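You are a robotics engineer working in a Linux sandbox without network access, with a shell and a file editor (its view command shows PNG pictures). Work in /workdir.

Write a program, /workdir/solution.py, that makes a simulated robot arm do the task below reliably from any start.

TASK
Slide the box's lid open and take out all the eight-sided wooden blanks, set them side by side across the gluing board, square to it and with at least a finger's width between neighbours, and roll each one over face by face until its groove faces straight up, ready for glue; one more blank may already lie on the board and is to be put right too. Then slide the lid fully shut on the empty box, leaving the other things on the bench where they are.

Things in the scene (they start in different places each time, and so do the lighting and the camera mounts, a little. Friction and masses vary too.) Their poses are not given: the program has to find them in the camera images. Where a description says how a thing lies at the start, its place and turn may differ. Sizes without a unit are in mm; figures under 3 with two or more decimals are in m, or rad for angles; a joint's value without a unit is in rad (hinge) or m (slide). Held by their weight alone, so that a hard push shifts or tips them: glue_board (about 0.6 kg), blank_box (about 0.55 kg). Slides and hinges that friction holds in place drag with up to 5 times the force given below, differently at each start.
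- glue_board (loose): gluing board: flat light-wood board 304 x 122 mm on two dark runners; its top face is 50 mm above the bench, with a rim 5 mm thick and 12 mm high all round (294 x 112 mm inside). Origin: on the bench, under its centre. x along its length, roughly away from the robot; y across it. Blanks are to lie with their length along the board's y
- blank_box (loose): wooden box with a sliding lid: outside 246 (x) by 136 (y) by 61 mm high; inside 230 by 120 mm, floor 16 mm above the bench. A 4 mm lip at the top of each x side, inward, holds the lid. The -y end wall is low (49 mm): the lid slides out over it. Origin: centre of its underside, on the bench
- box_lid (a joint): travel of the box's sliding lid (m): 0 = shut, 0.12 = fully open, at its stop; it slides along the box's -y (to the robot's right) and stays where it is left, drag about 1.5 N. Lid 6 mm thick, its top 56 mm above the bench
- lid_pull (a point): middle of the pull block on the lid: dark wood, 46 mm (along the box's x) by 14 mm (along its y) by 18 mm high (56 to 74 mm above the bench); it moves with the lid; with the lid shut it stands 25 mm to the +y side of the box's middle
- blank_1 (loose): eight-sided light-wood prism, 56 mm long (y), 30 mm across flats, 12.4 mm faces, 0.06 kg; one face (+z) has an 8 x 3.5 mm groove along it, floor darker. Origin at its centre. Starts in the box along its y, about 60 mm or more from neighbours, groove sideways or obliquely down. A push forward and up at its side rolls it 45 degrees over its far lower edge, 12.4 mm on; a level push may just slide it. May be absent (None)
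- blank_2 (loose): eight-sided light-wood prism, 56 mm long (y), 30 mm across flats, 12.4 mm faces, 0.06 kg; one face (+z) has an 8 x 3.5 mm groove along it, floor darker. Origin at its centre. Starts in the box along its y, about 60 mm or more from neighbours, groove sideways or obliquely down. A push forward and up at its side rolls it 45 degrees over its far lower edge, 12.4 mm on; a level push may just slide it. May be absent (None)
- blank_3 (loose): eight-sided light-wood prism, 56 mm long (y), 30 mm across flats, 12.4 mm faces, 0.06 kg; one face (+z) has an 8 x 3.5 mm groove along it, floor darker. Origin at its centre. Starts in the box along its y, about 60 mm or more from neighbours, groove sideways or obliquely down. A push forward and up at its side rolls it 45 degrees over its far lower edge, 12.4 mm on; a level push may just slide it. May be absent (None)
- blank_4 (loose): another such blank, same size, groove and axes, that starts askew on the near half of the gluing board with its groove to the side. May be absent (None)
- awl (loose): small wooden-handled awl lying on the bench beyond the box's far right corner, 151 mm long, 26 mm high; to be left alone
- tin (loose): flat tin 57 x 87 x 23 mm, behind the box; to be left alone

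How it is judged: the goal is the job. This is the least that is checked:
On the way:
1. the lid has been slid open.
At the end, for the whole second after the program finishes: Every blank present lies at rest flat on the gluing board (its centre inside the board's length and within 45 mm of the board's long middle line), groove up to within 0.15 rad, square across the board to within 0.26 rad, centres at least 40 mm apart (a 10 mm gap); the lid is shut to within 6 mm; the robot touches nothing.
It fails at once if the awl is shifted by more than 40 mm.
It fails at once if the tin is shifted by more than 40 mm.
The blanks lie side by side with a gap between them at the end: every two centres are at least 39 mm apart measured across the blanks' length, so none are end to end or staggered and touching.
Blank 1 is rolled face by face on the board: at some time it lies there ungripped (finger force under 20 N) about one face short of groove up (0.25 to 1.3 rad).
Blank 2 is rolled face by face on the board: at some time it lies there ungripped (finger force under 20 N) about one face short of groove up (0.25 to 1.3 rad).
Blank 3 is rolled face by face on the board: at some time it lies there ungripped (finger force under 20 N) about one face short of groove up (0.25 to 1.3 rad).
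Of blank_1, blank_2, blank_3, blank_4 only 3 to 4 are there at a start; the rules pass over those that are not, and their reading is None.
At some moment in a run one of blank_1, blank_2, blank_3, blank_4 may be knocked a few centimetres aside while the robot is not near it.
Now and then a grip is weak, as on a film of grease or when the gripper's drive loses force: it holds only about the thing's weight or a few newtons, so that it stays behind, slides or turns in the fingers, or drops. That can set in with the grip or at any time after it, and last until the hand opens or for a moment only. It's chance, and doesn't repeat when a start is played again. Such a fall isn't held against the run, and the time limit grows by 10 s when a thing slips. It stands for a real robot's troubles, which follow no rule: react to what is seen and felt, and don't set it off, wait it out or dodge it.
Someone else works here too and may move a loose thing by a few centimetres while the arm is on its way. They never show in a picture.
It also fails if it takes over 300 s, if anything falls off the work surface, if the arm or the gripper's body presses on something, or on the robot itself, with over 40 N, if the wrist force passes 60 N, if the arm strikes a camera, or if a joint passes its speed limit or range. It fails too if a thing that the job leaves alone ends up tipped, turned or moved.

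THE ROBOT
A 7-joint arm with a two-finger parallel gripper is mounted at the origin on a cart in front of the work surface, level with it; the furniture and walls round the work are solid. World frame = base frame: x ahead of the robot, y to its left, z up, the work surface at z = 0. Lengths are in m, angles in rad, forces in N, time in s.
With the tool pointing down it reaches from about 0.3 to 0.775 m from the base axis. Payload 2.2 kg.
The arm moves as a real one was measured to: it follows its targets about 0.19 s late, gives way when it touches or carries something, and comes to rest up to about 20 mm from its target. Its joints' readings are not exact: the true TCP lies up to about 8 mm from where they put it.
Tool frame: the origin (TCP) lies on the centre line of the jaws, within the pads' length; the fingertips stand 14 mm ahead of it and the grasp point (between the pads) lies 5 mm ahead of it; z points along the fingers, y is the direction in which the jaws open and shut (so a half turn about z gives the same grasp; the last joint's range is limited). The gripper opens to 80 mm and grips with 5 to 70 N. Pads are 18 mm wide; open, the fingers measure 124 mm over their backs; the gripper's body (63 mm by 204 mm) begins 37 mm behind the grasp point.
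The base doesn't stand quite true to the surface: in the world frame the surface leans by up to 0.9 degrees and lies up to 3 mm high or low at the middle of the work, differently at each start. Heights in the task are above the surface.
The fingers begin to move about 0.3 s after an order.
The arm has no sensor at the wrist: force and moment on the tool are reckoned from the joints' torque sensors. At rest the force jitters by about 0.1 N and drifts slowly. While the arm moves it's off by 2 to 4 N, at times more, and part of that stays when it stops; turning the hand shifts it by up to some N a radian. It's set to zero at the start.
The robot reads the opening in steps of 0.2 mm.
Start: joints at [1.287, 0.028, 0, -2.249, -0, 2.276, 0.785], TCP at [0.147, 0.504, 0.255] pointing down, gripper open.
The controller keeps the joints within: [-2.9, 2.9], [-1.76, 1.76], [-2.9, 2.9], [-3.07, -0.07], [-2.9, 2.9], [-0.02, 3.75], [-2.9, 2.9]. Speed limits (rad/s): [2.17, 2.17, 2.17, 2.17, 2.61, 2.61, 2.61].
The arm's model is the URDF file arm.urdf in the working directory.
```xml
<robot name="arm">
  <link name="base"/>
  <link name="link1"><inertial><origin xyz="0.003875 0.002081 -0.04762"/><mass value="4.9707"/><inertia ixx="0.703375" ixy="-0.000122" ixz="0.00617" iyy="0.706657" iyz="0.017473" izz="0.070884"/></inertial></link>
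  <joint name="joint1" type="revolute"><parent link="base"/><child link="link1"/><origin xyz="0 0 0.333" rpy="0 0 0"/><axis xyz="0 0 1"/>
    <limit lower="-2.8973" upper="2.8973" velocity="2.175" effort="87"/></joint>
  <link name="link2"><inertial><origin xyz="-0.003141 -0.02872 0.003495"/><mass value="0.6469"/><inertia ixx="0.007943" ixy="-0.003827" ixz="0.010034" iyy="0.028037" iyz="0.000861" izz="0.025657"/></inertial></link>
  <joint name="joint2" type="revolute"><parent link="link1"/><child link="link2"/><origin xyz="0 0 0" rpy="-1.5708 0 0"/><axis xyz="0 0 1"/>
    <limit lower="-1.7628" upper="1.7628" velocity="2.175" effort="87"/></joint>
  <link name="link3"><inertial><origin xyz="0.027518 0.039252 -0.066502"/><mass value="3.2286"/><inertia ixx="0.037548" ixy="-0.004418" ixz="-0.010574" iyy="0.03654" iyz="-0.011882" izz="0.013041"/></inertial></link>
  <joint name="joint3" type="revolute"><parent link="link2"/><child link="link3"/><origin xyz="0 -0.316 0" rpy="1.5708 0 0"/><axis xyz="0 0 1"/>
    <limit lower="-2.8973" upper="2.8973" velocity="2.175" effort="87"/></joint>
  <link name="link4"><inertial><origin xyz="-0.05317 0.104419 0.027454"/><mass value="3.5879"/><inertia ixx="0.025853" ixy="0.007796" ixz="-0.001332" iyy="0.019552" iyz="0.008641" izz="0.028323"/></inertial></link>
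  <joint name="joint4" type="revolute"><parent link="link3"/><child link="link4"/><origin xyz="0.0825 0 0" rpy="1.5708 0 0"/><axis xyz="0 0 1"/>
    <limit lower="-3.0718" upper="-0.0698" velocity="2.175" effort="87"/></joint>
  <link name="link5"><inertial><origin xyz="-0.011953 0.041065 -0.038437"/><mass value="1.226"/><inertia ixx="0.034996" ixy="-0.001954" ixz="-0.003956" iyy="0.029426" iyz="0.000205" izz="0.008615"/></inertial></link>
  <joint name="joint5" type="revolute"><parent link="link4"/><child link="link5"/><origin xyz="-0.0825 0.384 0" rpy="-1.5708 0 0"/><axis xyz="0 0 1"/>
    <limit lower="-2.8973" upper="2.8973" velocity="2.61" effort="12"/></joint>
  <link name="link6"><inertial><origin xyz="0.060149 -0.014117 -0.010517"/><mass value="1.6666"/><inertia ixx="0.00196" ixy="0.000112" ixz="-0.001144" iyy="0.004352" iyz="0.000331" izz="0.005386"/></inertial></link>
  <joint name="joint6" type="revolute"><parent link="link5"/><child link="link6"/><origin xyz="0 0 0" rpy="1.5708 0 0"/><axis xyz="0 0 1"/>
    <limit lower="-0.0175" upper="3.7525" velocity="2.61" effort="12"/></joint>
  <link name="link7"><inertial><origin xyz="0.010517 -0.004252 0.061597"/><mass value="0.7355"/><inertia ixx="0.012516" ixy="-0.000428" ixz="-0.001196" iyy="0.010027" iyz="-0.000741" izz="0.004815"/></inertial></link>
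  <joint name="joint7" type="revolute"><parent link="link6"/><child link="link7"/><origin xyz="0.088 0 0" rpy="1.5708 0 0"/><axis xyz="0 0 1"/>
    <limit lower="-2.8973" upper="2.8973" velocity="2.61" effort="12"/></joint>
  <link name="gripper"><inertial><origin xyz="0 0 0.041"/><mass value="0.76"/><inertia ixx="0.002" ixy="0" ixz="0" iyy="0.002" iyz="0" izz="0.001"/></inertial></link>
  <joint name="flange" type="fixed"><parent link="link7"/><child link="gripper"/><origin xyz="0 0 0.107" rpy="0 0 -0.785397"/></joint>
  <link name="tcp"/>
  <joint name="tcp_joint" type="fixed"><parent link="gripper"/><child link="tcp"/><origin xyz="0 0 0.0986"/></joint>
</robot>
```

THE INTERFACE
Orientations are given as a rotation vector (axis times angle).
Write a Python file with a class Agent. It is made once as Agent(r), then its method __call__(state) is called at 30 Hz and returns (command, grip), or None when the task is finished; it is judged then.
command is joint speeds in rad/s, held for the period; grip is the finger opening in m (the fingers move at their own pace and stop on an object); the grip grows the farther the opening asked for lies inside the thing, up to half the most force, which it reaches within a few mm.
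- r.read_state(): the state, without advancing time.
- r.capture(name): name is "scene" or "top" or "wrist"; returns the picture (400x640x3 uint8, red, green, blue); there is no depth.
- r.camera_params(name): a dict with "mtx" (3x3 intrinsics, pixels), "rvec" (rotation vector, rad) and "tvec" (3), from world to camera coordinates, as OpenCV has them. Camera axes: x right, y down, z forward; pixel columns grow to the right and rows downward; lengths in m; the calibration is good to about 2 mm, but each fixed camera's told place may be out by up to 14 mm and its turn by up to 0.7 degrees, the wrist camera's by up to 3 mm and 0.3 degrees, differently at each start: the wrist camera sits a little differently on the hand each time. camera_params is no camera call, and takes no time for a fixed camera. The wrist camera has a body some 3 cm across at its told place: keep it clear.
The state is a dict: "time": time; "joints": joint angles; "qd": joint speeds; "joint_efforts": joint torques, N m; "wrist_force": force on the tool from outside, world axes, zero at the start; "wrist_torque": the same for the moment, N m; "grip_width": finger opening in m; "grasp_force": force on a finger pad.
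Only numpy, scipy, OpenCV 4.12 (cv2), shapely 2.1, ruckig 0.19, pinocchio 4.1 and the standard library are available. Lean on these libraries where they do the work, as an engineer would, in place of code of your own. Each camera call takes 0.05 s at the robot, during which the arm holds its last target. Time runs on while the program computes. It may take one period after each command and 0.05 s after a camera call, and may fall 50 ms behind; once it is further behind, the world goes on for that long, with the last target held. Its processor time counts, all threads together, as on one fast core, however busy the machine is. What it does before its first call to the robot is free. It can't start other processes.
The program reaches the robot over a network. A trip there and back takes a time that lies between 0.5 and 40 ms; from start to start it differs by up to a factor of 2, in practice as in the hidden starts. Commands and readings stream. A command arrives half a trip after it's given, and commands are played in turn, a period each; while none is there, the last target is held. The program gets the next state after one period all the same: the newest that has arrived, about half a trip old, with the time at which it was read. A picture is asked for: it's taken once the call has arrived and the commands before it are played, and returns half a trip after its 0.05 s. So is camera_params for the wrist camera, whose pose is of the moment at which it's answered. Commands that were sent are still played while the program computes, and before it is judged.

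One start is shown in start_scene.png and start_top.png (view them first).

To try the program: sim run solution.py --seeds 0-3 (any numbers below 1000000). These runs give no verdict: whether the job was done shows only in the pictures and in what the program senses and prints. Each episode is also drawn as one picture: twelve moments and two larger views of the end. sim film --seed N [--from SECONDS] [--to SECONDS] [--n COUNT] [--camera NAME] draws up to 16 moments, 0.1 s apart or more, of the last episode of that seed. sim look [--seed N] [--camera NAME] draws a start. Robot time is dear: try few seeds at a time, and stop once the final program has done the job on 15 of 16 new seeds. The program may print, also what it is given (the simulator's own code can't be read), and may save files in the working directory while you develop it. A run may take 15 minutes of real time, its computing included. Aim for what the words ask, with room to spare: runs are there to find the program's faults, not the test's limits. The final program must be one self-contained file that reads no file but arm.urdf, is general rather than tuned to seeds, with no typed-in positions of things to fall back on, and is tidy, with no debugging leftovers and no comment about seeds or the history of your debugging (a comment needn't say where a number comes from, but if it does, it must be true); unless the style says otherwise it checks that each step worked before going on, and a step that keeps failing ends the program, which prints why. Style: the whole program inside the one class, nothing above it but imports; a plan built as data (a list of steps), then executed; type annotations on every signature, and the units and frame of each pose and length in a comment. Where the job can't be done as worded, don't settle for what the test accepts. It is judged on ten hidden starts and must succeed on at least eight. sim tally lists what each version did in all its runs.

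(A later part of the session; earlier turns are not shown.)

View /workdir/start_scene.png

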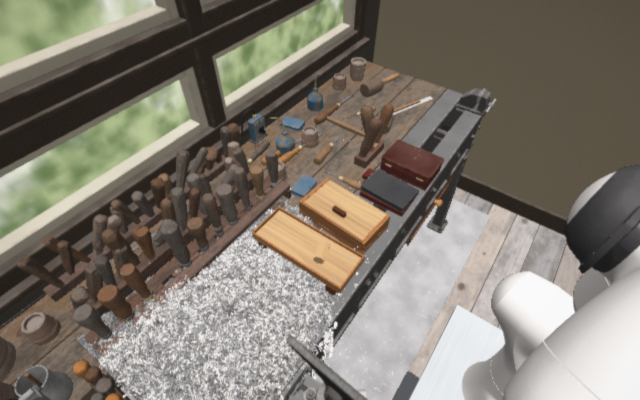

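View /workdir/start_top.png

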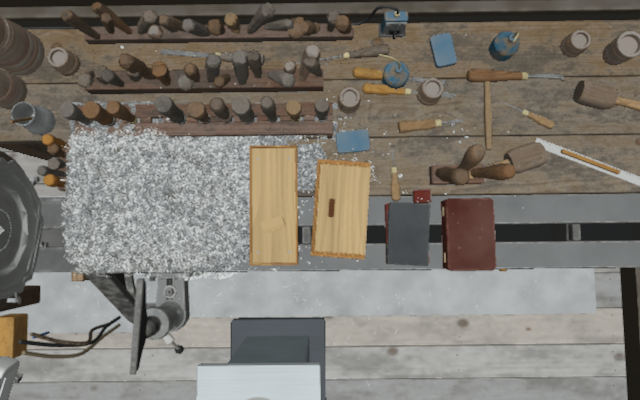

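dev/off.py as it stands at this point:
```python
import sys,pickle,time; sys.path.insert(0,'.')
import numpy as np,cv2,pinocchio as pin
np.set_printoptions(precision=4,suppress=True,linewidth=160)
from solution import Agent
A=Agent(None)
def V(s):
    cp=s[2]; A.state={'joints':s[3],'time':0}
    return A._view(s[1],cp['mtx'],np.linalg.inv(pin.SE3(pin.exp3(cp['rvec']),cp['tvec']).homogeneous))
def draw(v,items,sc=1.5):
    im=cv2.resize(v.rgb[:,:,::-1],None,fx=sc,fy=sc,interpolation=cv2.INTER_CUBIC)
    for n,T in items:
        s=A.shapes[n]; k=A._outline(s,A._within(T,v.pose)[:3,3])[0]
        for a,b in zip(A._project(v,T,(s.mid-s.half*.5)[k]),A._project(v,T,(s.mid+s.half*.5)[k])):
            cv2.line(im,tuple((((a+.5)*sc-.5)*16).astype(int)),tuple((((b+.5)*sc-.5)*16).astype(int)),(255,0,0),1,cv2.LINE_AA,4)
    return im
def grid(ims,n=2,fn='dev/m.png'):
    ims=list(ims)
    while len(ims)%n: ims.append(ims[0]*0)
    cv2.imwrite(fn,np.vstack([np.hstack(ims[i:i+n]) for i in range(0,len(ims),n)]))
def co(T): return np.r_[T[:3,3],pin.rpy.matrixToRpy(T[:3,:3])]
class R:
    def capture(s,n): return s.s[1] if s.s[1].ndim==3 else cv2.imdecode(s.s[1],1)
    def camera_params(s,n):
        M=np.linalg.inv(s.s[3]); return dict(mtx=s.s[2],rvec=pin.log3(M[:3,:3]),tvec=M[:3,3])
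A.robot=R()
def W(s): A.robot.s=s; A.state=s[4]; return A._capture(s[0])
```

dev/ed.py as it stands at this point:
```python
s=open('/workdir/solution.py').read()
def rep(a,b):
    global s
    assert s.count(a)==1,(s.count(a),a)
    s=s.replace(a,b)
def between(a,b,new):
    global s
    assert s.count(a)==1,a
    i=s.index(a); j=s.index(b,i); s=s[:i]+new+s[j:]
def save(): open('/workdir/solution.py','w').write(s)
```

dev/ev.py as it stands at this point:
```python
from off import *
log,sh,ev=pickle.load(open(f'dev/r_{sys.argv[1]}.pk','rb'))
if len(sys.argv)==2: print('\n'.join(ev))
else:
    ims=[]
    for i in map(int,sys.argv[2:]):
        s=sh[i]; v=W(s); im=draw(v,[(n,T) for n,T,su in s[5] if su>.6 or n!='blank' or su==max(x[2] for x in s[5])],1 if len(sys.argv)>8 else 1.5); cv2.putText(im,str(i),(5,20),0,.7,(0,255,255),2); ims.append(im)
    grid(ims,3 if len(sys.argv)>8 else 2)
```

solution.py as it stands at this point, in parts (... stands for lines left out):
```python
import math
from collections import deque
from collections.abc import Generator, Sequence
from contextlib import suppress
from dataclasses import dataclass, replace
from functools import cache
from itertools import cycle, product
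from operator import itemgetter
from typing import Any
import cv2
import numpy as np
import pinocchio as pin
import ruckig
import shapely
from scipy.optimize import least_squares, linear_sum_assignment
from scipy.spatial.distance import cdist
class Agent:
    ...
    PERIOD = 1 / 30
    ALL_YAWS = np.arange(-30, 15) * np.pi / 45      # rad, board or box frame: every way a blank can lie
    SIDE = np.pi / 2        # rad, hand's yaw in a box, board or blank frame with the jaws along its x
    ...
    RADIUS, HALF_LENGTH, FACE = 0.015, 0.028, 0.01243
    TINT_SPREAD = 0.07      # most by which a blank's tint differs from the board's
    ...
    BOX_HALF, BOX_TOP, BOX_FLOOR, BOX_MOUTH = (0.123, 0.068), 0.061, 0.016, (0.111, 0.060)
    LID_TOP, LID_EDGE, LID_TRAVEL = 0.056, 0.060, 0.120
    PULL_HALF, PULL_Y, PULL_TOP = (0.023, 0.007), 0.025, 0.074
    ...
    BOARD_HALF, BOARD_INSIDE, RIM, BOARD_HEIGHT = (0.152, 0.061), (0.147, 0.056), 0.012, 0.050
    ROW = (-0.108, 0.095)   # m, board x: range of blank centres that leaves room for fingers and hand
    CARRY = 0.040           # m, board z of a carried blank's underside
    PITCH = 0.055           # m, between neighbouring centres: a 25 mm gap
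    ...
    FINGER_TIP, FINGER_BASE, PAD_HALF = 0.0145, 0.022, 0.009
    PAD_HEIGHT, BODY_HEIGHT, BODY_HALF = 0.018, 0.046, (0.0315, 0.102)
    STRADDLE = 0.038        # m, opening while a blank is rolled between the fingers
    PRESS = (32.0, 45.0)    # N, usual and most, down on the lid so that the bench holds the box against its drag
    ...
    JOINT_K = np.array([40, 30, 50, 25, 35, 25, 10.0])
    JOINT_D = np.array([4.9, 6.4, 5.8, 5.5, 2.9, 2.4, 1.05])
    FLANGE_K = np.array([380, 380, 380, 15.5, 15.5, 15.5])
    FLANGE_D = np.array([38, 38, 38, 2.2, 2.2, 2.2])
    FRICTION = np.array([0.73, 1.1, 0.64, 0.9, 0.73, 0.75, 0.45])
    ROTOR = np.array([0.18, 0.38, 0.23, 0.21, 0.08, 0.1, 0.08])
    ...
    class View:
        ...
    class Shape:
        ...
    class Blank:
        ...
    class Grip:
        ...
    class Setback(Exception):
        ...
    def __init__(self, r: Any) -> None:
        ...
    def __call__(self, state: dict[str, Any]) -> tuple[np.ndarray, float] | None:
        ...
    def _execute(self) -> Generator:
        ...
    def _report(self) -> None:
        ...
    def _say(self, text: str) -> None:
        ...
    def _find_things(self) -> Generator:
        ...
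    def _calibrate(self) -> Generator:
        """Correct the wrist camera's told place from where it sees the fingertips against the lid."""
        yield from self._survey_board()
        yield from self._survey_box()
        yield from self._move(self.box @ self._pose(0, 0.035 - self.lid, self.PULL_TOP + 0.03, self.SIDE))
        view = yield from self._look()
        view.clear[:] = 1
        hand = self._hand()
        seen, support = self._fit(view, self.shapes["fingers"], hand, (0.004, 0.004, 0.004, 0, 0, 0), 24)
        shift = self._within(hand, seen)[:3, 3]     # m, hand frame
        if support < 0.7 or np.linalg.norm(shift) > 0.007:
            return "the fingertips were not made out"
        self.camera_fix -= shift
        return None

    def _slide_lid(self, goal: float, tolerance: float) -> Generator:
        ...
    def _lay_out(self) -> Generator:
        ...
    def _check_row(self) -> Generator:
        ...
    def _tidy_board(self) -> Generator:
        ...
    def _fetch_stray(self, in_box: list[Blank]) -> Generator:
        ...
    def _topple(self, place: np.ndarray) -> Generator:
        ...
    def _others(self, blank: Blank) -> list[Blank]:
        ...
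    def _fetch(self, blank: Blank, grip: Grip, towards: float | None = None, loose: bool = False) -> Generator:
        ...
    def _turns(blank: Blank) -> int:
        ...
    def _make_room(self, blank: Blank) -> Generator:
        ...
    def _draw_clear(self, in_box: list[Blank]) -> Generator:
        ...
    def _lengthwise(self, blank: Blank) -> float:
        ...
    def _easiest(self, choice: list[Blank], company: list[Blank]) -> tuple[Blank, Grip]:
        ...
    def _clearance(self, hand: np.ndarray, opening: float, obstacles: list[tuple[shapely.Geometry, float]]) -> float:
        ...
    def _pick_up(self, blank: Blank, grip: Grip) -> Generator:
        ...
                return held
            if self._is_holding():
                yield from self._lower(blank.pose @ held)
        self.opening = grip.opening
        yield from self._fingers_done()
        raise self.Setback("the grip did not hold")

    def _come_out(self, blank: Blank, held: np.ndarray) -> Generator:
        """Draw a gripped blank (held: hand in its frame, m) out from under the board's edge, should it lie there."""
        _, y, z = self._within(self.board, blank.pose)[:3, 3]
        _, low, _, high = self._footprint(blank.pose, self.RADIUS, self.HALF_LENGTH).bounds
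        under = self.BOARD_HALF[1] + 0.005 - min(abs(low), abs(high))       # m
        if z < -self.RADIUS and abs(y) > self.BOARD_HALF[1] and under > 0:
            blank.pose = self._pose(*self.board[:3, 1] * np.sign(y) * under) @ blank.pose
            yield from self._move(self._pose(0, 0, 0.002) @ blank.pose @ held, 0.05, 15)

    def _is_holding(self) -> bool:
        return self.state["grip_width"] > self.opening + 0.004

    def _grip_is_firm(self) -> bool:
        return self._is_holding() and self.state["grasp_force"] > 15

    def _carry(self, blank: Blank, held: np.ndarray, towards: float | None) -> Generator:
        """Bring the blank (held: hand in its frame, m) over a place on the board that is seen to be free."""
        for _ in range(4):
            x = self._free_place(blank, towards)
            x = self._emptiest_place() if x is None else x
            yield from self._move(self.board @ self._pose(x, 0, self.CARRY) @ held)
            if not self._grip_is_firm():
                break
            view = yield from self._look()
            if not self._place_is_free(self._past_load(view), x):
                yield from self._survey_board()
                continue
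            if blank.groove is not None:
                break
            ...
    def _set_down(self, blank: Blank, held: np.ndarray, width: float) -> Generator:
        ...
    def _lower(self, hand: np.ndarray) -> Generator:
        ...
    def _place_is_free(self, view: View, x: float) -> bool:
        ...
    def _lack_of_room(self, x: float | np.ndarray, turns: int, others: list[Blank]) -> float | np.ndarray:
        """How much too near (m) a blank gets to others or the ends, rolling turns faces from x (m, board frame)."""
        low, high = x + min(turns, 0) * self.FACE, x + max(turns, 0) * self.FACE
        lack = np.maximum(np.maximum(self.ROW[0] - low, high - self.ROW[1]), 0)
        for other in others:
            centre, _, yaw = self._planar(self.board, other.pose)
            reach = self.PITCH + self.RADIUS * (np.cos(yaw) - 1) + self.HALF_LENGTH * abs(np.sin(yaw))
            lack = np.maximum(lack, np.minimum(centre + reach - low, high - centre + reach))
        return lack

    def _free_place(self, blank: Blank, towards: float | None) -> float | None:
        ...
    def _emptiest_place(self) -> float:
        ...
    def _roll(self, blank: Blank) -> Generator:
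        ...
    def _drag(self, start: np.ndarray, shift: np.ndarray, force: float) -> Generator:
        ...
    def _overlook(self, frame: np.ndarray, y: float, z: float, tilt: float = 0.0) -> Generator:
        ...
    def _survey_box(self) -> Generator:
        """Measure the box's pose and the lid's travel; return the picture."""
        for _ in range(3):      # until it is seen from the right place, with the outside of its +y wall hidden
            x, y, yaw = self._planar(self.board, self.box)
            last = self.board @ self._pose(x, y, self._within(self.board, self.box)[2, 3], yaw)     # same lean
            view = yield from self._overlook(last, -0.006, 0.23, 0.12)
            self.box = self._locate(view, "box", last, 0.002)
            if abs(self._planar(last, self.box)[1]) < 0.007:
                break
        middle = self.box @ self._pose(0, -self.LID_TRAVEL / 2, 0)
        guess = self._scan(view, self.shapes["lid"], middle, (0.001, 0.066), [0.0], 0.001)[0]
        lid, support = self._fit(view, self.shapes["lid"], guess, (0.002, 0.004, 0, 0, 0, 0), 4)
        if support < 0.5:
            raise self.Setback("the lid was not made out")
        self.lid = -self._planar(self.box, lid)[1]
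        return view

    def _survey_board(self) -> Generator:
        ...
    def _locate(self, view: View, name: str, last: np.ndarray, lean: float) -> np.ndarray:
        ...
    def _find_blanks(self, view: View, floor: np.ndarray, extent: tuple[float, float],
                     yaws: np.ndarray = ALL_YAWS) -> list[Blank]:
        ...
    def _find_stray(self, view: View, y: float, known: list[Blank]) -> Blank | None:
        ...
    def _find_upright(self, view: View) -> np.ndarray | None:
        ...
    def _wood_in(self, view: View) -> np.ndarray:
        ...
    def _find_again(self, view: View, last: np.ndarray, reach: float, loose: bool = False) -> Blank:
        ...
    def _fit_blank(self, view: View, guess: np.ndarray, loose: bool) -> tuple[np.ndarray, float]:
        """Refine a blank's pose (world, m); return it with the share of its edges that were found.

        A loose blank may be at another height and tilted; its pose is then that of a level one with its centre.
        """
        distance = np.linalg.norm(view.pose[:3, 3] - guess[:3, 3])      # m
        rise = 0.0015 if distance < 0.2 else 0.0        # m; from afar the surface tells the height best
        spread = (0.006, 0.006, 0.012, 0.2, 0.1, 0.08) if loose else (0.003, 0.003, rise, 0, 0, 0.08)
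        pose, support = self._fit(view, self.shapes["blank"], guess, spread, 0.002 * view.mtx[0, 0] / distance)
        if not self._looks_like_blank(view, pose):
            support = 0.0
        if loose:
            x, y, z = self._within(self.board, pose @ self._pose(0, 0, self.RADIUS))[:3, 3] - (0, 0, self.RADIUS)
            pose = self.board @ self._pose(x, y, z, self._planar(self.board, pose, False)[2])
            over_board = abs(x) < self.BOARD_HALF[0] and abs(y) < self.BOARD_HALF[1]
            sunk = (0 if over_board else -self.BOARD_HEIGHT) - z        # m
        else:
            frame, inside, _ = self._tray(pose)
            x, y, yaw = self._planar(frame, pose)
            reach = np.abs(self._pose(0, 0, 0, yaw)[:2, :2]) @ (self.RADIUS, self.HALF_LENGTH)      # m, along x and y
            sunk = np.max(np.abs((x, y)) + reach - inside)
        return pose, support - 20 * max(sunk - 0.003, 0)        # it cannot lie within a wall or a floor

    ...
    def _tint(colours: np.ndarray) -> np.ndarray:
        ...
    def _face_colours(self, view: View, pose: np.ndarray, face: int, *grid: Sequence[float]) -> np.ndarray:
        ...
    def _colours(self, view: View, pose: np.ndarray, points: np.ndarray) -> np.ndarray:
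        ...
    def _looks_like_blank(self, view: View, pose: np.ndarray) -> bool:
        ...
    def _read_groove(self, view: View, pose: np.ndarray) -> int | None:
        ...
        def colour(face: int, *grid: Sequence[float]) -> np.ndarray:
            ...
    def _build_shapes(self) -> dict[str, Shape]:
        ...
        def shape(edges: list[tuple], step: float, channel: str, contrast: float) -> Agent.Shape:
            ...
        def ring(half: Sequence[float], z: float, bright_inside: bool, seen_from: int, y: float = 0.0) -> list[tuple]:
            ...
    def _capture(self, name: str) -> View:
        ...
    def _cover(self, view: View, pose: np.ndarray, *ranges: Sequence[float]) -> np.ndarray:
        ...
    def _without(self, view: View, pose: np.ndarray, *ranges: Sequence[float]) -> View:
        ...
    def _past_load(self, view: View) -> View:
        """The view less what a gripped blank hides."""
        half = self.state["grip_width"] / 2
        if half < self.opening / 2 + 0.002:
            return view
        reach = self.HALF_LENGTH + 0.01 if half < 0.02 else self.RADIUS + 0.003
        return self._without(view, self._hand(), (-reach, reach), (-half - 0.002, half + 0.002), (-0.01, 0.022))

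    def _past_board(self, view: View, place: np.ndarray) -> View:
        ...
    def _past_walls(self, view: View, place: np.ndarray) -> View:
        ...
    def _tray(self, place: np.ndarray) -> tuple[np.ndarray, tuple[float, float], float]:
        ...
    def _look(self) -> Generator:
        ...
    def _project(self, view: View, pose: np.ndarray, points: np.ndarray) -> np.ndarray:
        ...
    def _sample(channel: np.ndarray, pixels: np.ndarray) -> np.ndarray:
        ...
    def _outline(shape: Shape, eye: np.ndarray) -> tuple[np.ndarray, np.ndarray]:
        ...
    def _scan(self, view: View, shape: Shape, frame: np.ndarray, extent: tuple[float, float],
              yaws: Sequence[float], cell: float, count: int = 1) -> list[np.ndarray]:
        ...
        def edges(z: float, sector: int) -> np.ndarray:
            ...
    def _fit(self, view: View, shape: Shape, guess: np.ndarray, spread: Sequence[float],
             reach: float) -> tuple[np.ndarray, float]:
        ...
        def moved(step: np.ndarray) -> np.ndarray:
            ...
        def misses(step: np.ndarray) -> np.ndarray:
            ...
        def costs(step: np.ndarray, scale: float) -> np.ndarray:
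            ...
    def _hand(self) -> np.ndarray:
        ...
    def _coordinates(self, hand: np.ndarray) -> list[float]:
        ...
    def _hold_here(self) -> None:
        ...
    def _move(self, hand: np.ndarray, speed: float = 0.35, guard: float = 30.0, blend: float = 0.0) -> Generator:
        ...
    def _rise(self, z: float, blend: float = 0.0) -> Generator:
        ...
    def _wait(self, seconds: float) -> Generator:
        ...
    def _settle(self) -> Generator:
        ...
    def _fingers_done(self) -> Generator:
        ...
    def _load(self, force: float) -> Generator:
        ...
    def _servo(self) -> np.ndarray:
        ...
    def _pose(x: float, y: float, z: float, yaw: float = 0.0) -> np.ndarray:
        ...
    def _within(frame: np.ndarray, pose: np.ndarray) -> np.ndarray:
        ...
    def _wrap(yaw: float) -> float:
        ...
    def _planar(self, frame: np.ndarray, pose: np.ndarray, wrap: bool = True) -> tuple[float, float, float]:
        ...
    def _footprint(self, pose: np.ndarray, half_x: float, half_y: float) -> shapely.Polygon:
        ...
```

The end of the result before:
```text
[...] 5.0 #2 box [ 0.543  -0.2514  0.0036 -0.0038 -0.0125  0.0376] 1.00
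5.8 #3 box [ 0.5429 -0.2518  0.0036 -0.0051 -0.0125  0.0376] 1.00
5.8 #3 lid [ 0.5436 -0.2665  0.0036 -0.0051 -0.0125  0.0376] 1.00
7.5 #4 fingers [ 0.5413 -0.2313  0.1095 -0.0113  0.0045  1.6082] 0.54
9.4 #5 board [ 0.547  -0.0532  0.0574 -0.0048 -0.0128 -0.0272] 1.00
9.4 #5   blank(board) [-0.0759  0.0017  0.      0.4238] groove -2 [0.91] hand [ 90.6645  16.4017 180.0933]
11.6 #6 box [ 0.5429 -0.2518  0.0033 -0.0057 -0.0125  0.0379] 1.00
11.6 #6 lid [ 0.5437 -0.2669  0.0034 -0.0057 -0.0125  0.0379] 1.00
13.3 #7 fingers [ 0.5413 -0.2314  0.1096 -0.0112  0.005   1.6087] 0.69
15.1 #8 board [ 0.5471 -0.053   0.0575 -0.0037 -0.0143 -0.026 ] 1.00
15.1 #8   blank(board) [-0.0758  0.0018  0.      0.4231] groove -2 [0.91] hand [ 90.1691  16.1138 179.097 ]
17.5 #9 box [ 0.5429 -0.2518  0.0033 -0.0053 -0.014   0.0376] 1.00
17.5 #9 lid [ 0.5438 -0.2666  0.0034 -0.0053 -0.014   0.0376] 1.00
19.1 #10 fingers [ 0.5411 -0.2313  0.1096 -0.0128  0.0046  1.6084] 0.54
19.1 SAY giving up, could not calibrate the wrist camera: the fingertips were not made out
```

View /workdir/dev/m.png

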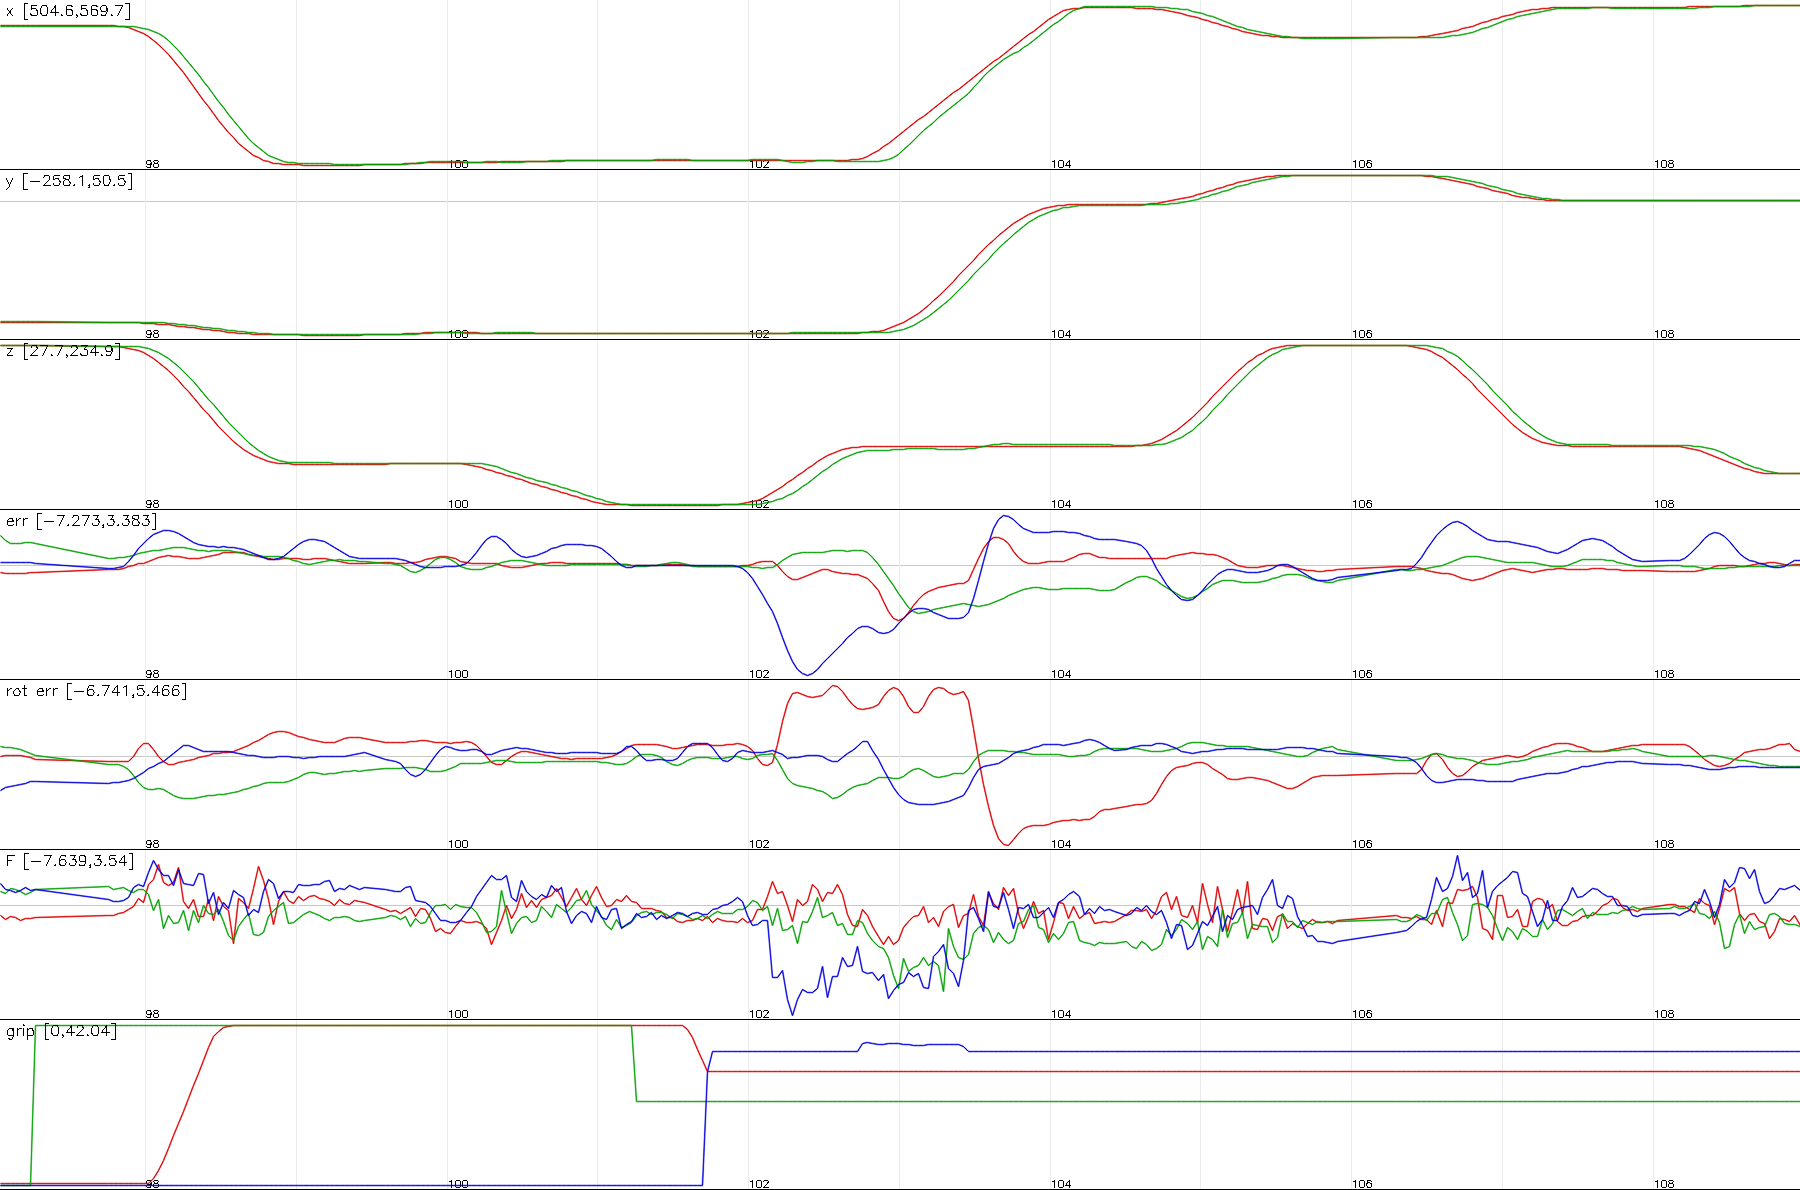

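```bash
cd /workdir && cat > dev/t15.py <<'E'
from off import *
import glob
ims=[]
for fn in sorted(glob.glob('dev/r_*.pk')+glob.glob('dev/old/r_*.pk')):
  log,sh,ev=pickle.load(open(fn,'rb'))
  for s in [s for s in sh if s[5] and s[5][0][0]=='fingers'][:1]:
    v=W(s); v.clear[:]=1; h=A._hand(); T,su=A._fit(v,A.shapes['fingers'],h,(0.004, 0.004, 0.004, 0, 0, 0), 24)
    print(fn,A._within(h,T)[:3,3]*1e3,'%.2f'%su)
    if '138814' in fn or '166776' in fn or '133674' in fn or '137240' in fn:
      im=draw(v,[('fingers',T)],3); ims.append(im[900:,200:1800])
grid(ims,1)
E
python dev/t15.py
```

View /workdir/dev/m.png

```text
dev/old/r_140470.pk [-4.0559 -1.2693 -0.5871] 0.88
dev/old/r_142628.pk [-1.342  -0.9149 -3.0124] 0.88
dev/old/r_145464.pk [-2.9414  1.0489  0.0764] 0.88
dev/old/r_147056.pk [-3.1754 -2.0717  0.471 ] 0.88
dev/old/r_149217.pk [ 0.1659 -1.5297 -2.096 ] 0.88
dev/old/r_161369.pk [-1.4393 -1.0548  0.7217] 0.88
dev/old/r_190176.pk [-1.4493 -1.9466  1.7   ] 0.88
dev/r_133674.pk [-1.9581 -2.3291  0.8957] 0.88
dev/r_137240.pk [-3.4132 -1.411   1.732 ] 0.76
dev/r_138618.pk [-3.213  -1.7438  0.0685] 0.88
dev/r_138814.pk [ 0.1196 -0.4896  1.2669] 0.54
dev/r_147201.pk [-1.6662 -2.2262  0.2442] 0.76
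dev/r_148411.pk [-1.1643  1.782   1.2992] 0.88
dev/r_160788.pk [-3.3542  0.8707 -1.7511] 0.88
dev/r_166776.pk [-4.2863 -1.6833 -1.3072] 0.76
dev/r_173990.pk [-0.5004 -0.8568  1.2754] 0.88
```

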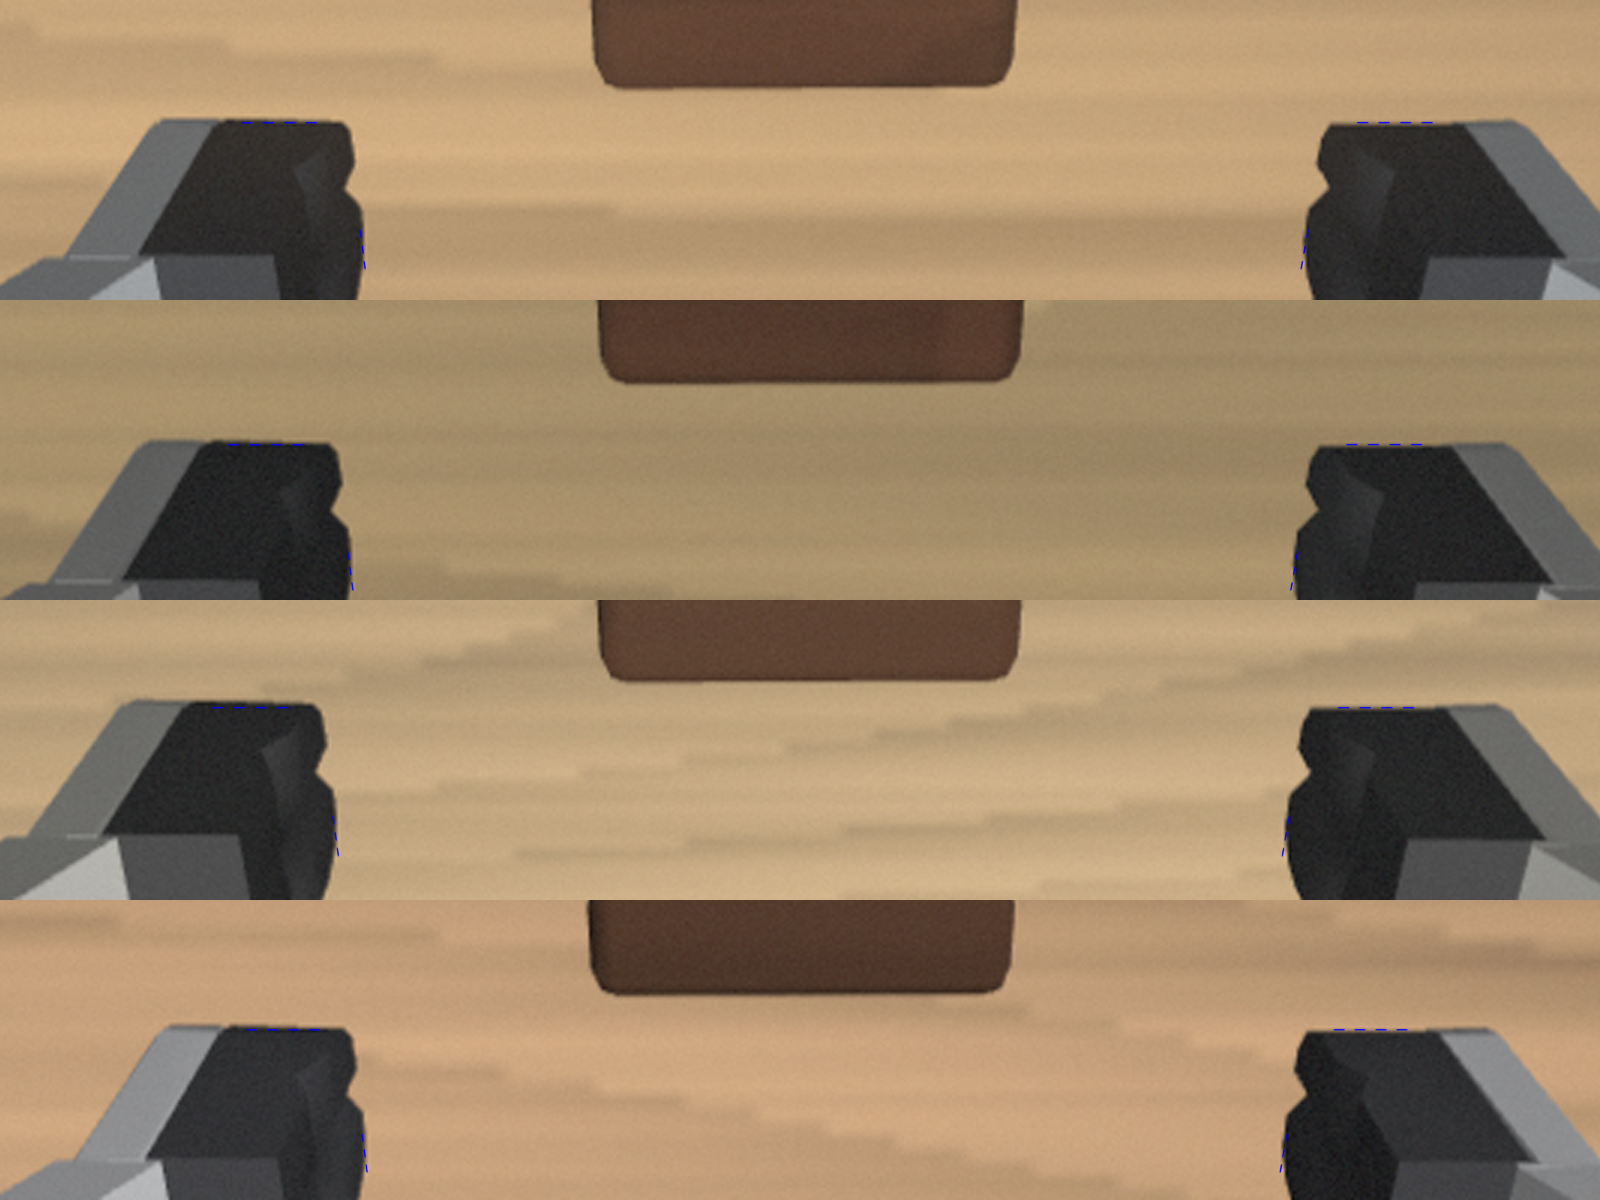

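```bash
cd /workdir && cat > dev/e20.py <<'E'
from ed import *
rep('(0.004, 0.004, 0.004, 0, 0, 0), 24)','(0.004, 0.004, 0.004, 0, 0, 0.005), 24)')
rep('if support < 0.7 or np.linalg.norm(shift) > 0.007:','if support < 0.55 or np.linalg.norm(shift) > 0.009:')
between('''    def _come_out(''','''    def _is_holding''','''    def _come_out(self, blank: Blank, held: np.ndarray) -> Generator:
        """Draw a gripped blank (held: hand in its frame, m) out from under the lid, a lip or the board's edge."""
        _, y, z = self._within(self.board, blank.pose)[:3, 3]
        if z > -self.RADIUS:
            return
        # Corners (m, in frame) of the area that is open to the sky.
        if np.all(np.abs(self._planar(self.box, blank.pose)[:2]) < self.BOX_HALF):
            frame, low, high = self.box, (-self.BOX_MOUTH[0], self.LID_EDGE - self.lid), self.BOX_MOUTH
        elif y < 0:
            frame, low, high = self.board, (-np.inf, -np.inf), (np.inf, -self.BOARD_HALF[1])
        else:
            frame, low, high = self.board, (-np.inf, self.BOARD_HALF[1]), (np.inf, np.inf)
        *centre, yaw = self._planar(frame, blank.pose)
        reach = self._reach(yaw) + 0.010        # m
        shift = frame[:3, :2] @ (np.clip(centre, low + reach, high - reach) - centre)       # m, world
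        if shift.any():
            blank.pose = self._pose(*shift) @ blank.pose
            yield from self._move(self._pose(0, 0, 0.001) @ blank.pose @ held, 0.05, 15)

    def _reach(self, yaw: float) -> np.ndarray:
        """How far (m) a blank that lies at yaw (rad) in a frame reaches from its centre along that frame's x and y."""
        return np.abs(self._pose(0, 0, 0, yaw)[:2, :2]) @ (self.RADIUS, self.HALF_LENGTH)

''')
rep('''            reach = np.abs(self._pose(0, 0, 0, yaw)[:2, :2]) @ (self.RADIUS, self.HALF_LENGTH)      # m, along x and y
            sunk = np.max(np.abs((x, y)) + reach - inside)''','''            sunk = np.max(np.abs((x, y)) + self._reach(yaw) - inside)''')
rep('''            reach = self.PITCH + self.RADIUS * (np.cos(yaw) - 1) + self.HALF_LENGTH * abs(np.sin(yaw))''','''            reach = self.PITCH - self.RADIUS + self._reach(yaw)[0]      # m''')
between('''        for _ in range(3):      # until it is seen from the right place''','''        middle = self.box @''','''        place, shifts = self.box, cycle((0.07, -0.06))      # m, box y: where else to look, should it have been moved
        for _ in range(5):      # until it is seen from the right place, with the outside of its +y wall hidden
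            x, y, yaw = self._planar(self.board, place)
            last = self.board @ self._pose(x, y, self._within(self.board, place)[2, 3], yaw)     # leans like the board
            view = yield from self._overlook(last, -0.006, 0.23, 0.12)
            try:
                place = self.box = self._locate(view, "box", last, 0.002)
            except self.Setback:
                place = self.box @ self._pose(0, next(shifts), 0)
                continue
            if abs(self._planar(last, self.box)[1]) < 0.007:
                break
        else:
            raise self.Setback("the box was not made out")
''')
rep('reach = self.HALF_LENGTH + 0.01 if half','reach = self.HALF_LENGTH + 0.02 if half')
save()
E
cd dev && python e20.py; cd ..; sed -i 's/(0.004, 0.004, 0.004, 0, 0, 0), 24/(0.004, 0.004, 0.004, 0, 0, 0.005), 24/' dev/t15.py; python dev/t15.py; awk 'length>120' solution.py; python dev/ev.py 137240 | awk '$1>60 && $1<93' | grep -v " board \| lid " | cut -c1-130
```

```text
dev/old/r_140470.pk [-4.0286 -1.3418 -0.5429] 0.88
dev/old/r_142628.pk [-1.347  -0.9044 -3.0141] 0.88
dev/old/r_145464.pk [-2.9468  1.058   0.0762] 0.88
dev/old/r_147056.pk [-3.1954 -2.0544  0.4563] 0.88
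dev/old/r_149217.pk [ 0.1793 -1.5804 -2.0961] 0.88
dev/old/r_161369.pk [-1.442  -1.0577  0.7224] 0.88
dev/old/r_190176.pk [-1.4508 -1.9423  1.6937] 0.88
dev/r_133674.pk [-1.9256 -2.3744  0.9233] 0.88
dev/r_137240.pk [-3.3856 -1.4477  1.7672] 0.88
dev/r_138618.pk [-3.1678 -1.751   0.0705] 0.88
dev/r_138814.pk [ 0.3457 -0.5518  1.3193] 0.88
dev/r_147201.pk [-1.6285 -2.251   0.2566] 0.88
dev/r_148411.pk [-1.1386  1.7617  1.3085] 0.88
dev/r_160788.pk [-3.3783  0.8833 -1.7582] 0.88
dev/r_166776.pk [-4.2283 -1.7382 -1.2773] 0.88
dev/r_173990.pk [-0.4869 -0.8767  1.2866] 0.88
61.8 #24   blank(board) [-0.106   0.0006 -0.0002 -0.0056] groove 0 [1.] hand [ 0.4346 -0.1338 22.3825]
64.0 #25   blank(board) [-0.1044 -0.0022 -0.     -0.0104] groove 0 [0.92] hand [102.6424  59.9319 179.1781]
64.0 #25   blank(board) [ 0.0939 -0.0005 -0.     -0.0072] groove 0 [0.88] hand [-95.4173  56.4902 179.1781]
66.5 #26 box [ 0.5665 -0.2299  0.0036 -0.0138 -0.0212 -0.0443] 1.00
66.5 #26   blank(board) [ 0.0305 -0.2106 -0.0376  0.1067] groove None [0.95] hand [ -3.7972 -16.5708 214.077 ]
66.5 #26   blank(board) [-0.0538 -0.257  -0.0372  0.0344] groove None [0.94] hand [ 83.2282  26.662  214.077 ]
68.8 #27   blank(board) [ 0.0313 -0.2072 -0.0364  0.1088] groove 2 [1.] hand [-1.1907 -2.85   60.8084]
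76.0 #29   blank(board) [-0.0244  0.0002 -0.001  -0.0004] groove 2 [1.] hand [ 0.1722 -0.5046  8.3654]
78.1 #30   blank(board) [-0.0356  0.0005 -0.001   0.0049] groove 1 [1.] hand [-0.8952 -0.4615 22.8437]
80.2 #31   blank(board) [-0.0475  0.0007 -0.0009 -0.0008] groove 0 [1.] hand [-0.28   -0.2988 22.6685]
82.2 #32   blank(board) [-0.0458 -0.002   0.     -0.0044] groove 0 [1.] hand [ 45.1577  56.2282 178.6472]
82.2 #32   blank(board) [-0.1043 -0.0024  0.     -0.0084] groove 0 [0.88] hand [103.4964  57.2757 178.6472]
82.2 #32   blank(board) [ 0.0939 -0.0007  0.     -0.0086] groove 0 [0.88] hand [-94.6991  53.8859 178.6472]
84.6 #33 box [ 0.5665 -0.23    0.0036 -0.0141 -0.0214 -0.0438] 1.00
84.6 #33   blank(board) [-0.0538 -0.257  -0.0386  0.0375] groove -3 [0.94] hand [ 83.1849  27.4794 214.0656]
87.7 #34   blank(board) [-0.051  -0.2546 -0.0378  0.0428] groove None [1.] hand [-2.4392 -1.6881 59.1831]
89.9 load 7.0 [-81.5352 -29.2324  46.0565] [0.0506 0.9114 9.4604]
92.2 load 0.0 [-56.8056 -29.1488  46.1577] [-0.8368  1.5783  3.6638]
```

```bash
cd /workdir && sim run solution.py --seeds 17-20
```

```text
seed 17: ran (251.46 s, 51.48 s of it while the program computed)
  peaks (forces smoothed over 0.04 s; joint_speed as a share of its limit): {'wrist_N': 35.9, 'joint_speed': 0.5}; upsets: ['blank_3 knocked at 44.2 s']
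  printed:
    [  0.0 s] done: find the box and the board
    [  7.5 s] done: calibrate the wrist camera
    [ 27.9 s] done: slide the lid open
    [ 42.2 s] lay out and roll the blanks: the blank is not where it was
    [ 52.9 s] lay out and roll the blanks: the blank is not where it was
    [ 63.8 s] lay out and roll the blanks: the blank is not where it was
    [ 74.6 s] lay out and roll the blanks: the blank is not where it was
    [ 85.7 s] lay out and roll the blanks: the blank is not where it was
    [100.9 s] lay out and roll the blanks: the hand met something in its way
    [112.8 s] lay out and roll the blanks: the blank is not where it was
    [127.0 s] lay out and roll the blanks: the hand met something in its way
    [141.9 s] lay out and roll the blanks: the hand met something in its way
    [152.8 s] lay out and roll the blanks: the blank is not where it was
    [162.4 s] lay out and roll the blanks: the blank is not where it was
    [171.8 s] lay out and roll the blanks: the blank is not where it was
    [182.1 s] lay out and roll the blanks: the blank is not where it was
    [197.9 s] lay out and roll the blanks: the blank is not where it was
    [208.2 s] lay out and roll the blanks: the blank is not where it was
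    [222.9 s] lay out and roll the blanks: the hand met something in its way
    [237.7 s] lay out and roll the blanks: the hand met something in its way
    [248.9 s] lay out and roll the blanks: the blank is not where it was
    [248.9 s] giving up, could not lay out and roll the blanks: the blank is not where it was
seed 18: ran (142.24 s, 6.37 s of it while the program computed)
  peaks (forces smoothed over 0.04 s; joint_speed as a share of its limit): {'wrist_N': 35.88, 'joint_speed': 0.48}; upsets: ['blank_2 knocked at 8.6 s']
  printed:
    [  0.0 s] done: find the box and the board
    [  7.3 s] done: calibrate the wrist camera
    [ 27.8 s] done: slide the lid open
    [111.0 s] lay out and roll the blanks: the blank must be set down afresh before it can roll on
    [126.9 s] done: lay out and roll the blanks
    [138.5 s] done: slide the lid shut
    [140.5 s] done: check the row of blanks
    [140.5 s] the lid is 0.2 mm from shut
    [140.5 s] blank at (-45, -1) mm on the board, -0.01 rad askew, groove 0 faces from up
    [140.5 s] blank at (-105, -2) mm on the board, -0.01 rad askew, groove 0 faces from up
    [140.5 s] blank at (39, -1) mm on the board, -0.01 rad askew, groove 0 faces from up
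    [140.5 s] blank at (94, -1) mm on the board, -0.01 rad askew, groove 0 faces from up
seed 19: ran (120.66 s, 5.25 s of it while the program computed)
  peaks (forces smoothed over 0.04 s; joint_speed as a share of its limit): {'wrist_N': 35.94, 'joint_speed': 0.48}; upsets: ['blank_4 knocked at 13.6 s']
  printed:
    [  0.0 s] done: find the box and the board
    [  7.4 s] done: calibrate the wrist camera
    [ 28.1 s] done: slide the lid open
    [105.2 s] done: lay out and roll the blanks
    [116.9 s] done: slide the lid shut
    [118.9 s] done: check the row of blanks
    [118.9 s] the lid is 0.5 mm from shut
    [118.9 s] blank at (41, -2) mm on the board, -0.02 rad askew, groove 0 faces from up
    [118.9 s] blank at (96, -0) mm on the board, -0.01 rad askew, groove 0 faces from up
    [118.9 s] blank at (-106, -2) mm on the board, 0.00 rad askew, groove 0 faces from up
    [118.9 s] blank at (-49, -1) mm on the board, -0.01 rad askew, groove 0 faces from up
seed 20: ran (100.74 s, 4.03 s of it while the program computed)
  peaks (forces smoothed over 0.04 s; joint_speed as a share of its limit): {'wrist_N': 36.37, 'joint_speed': 0.48}
  printed:
    [  0.0 s] done: find the box and the board
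    [  7.7 s] done: calibrate the wrist camera
    [ 27.8 s] done: slide the lid open
    [ 85.3 s] done: lay out and roll the blanks
    [ 97.0 s] done: slide the lid shut
    [ 99.0 s] done: check the row of blanks
    [ 99.0 s] the lid is 0.4 mm from shut
    [ 99.0 s] blank at (95, -1) mm on the board, -0.00 rad askew, groove 0 faces from up
    [ 99.0 s] blank at (44, -3) mm on the board, -0.01 rad askew, groove 0 faces from up
    [ 99.0 s] blank at (-107, -3) mm on the board, -0.00 rad askew, groove 0 faces from up
seed 17 drawn, picture: /workdir/pics/film_45_17.png
seed 18 drawn, picture: /workdir/pics/film_45_18.png
seed 19 drawn, picture: /workdir/pics/film_45_19.png
seed 20 drawn, picture: /workdir/pics/film_45_20.png
4 run
```

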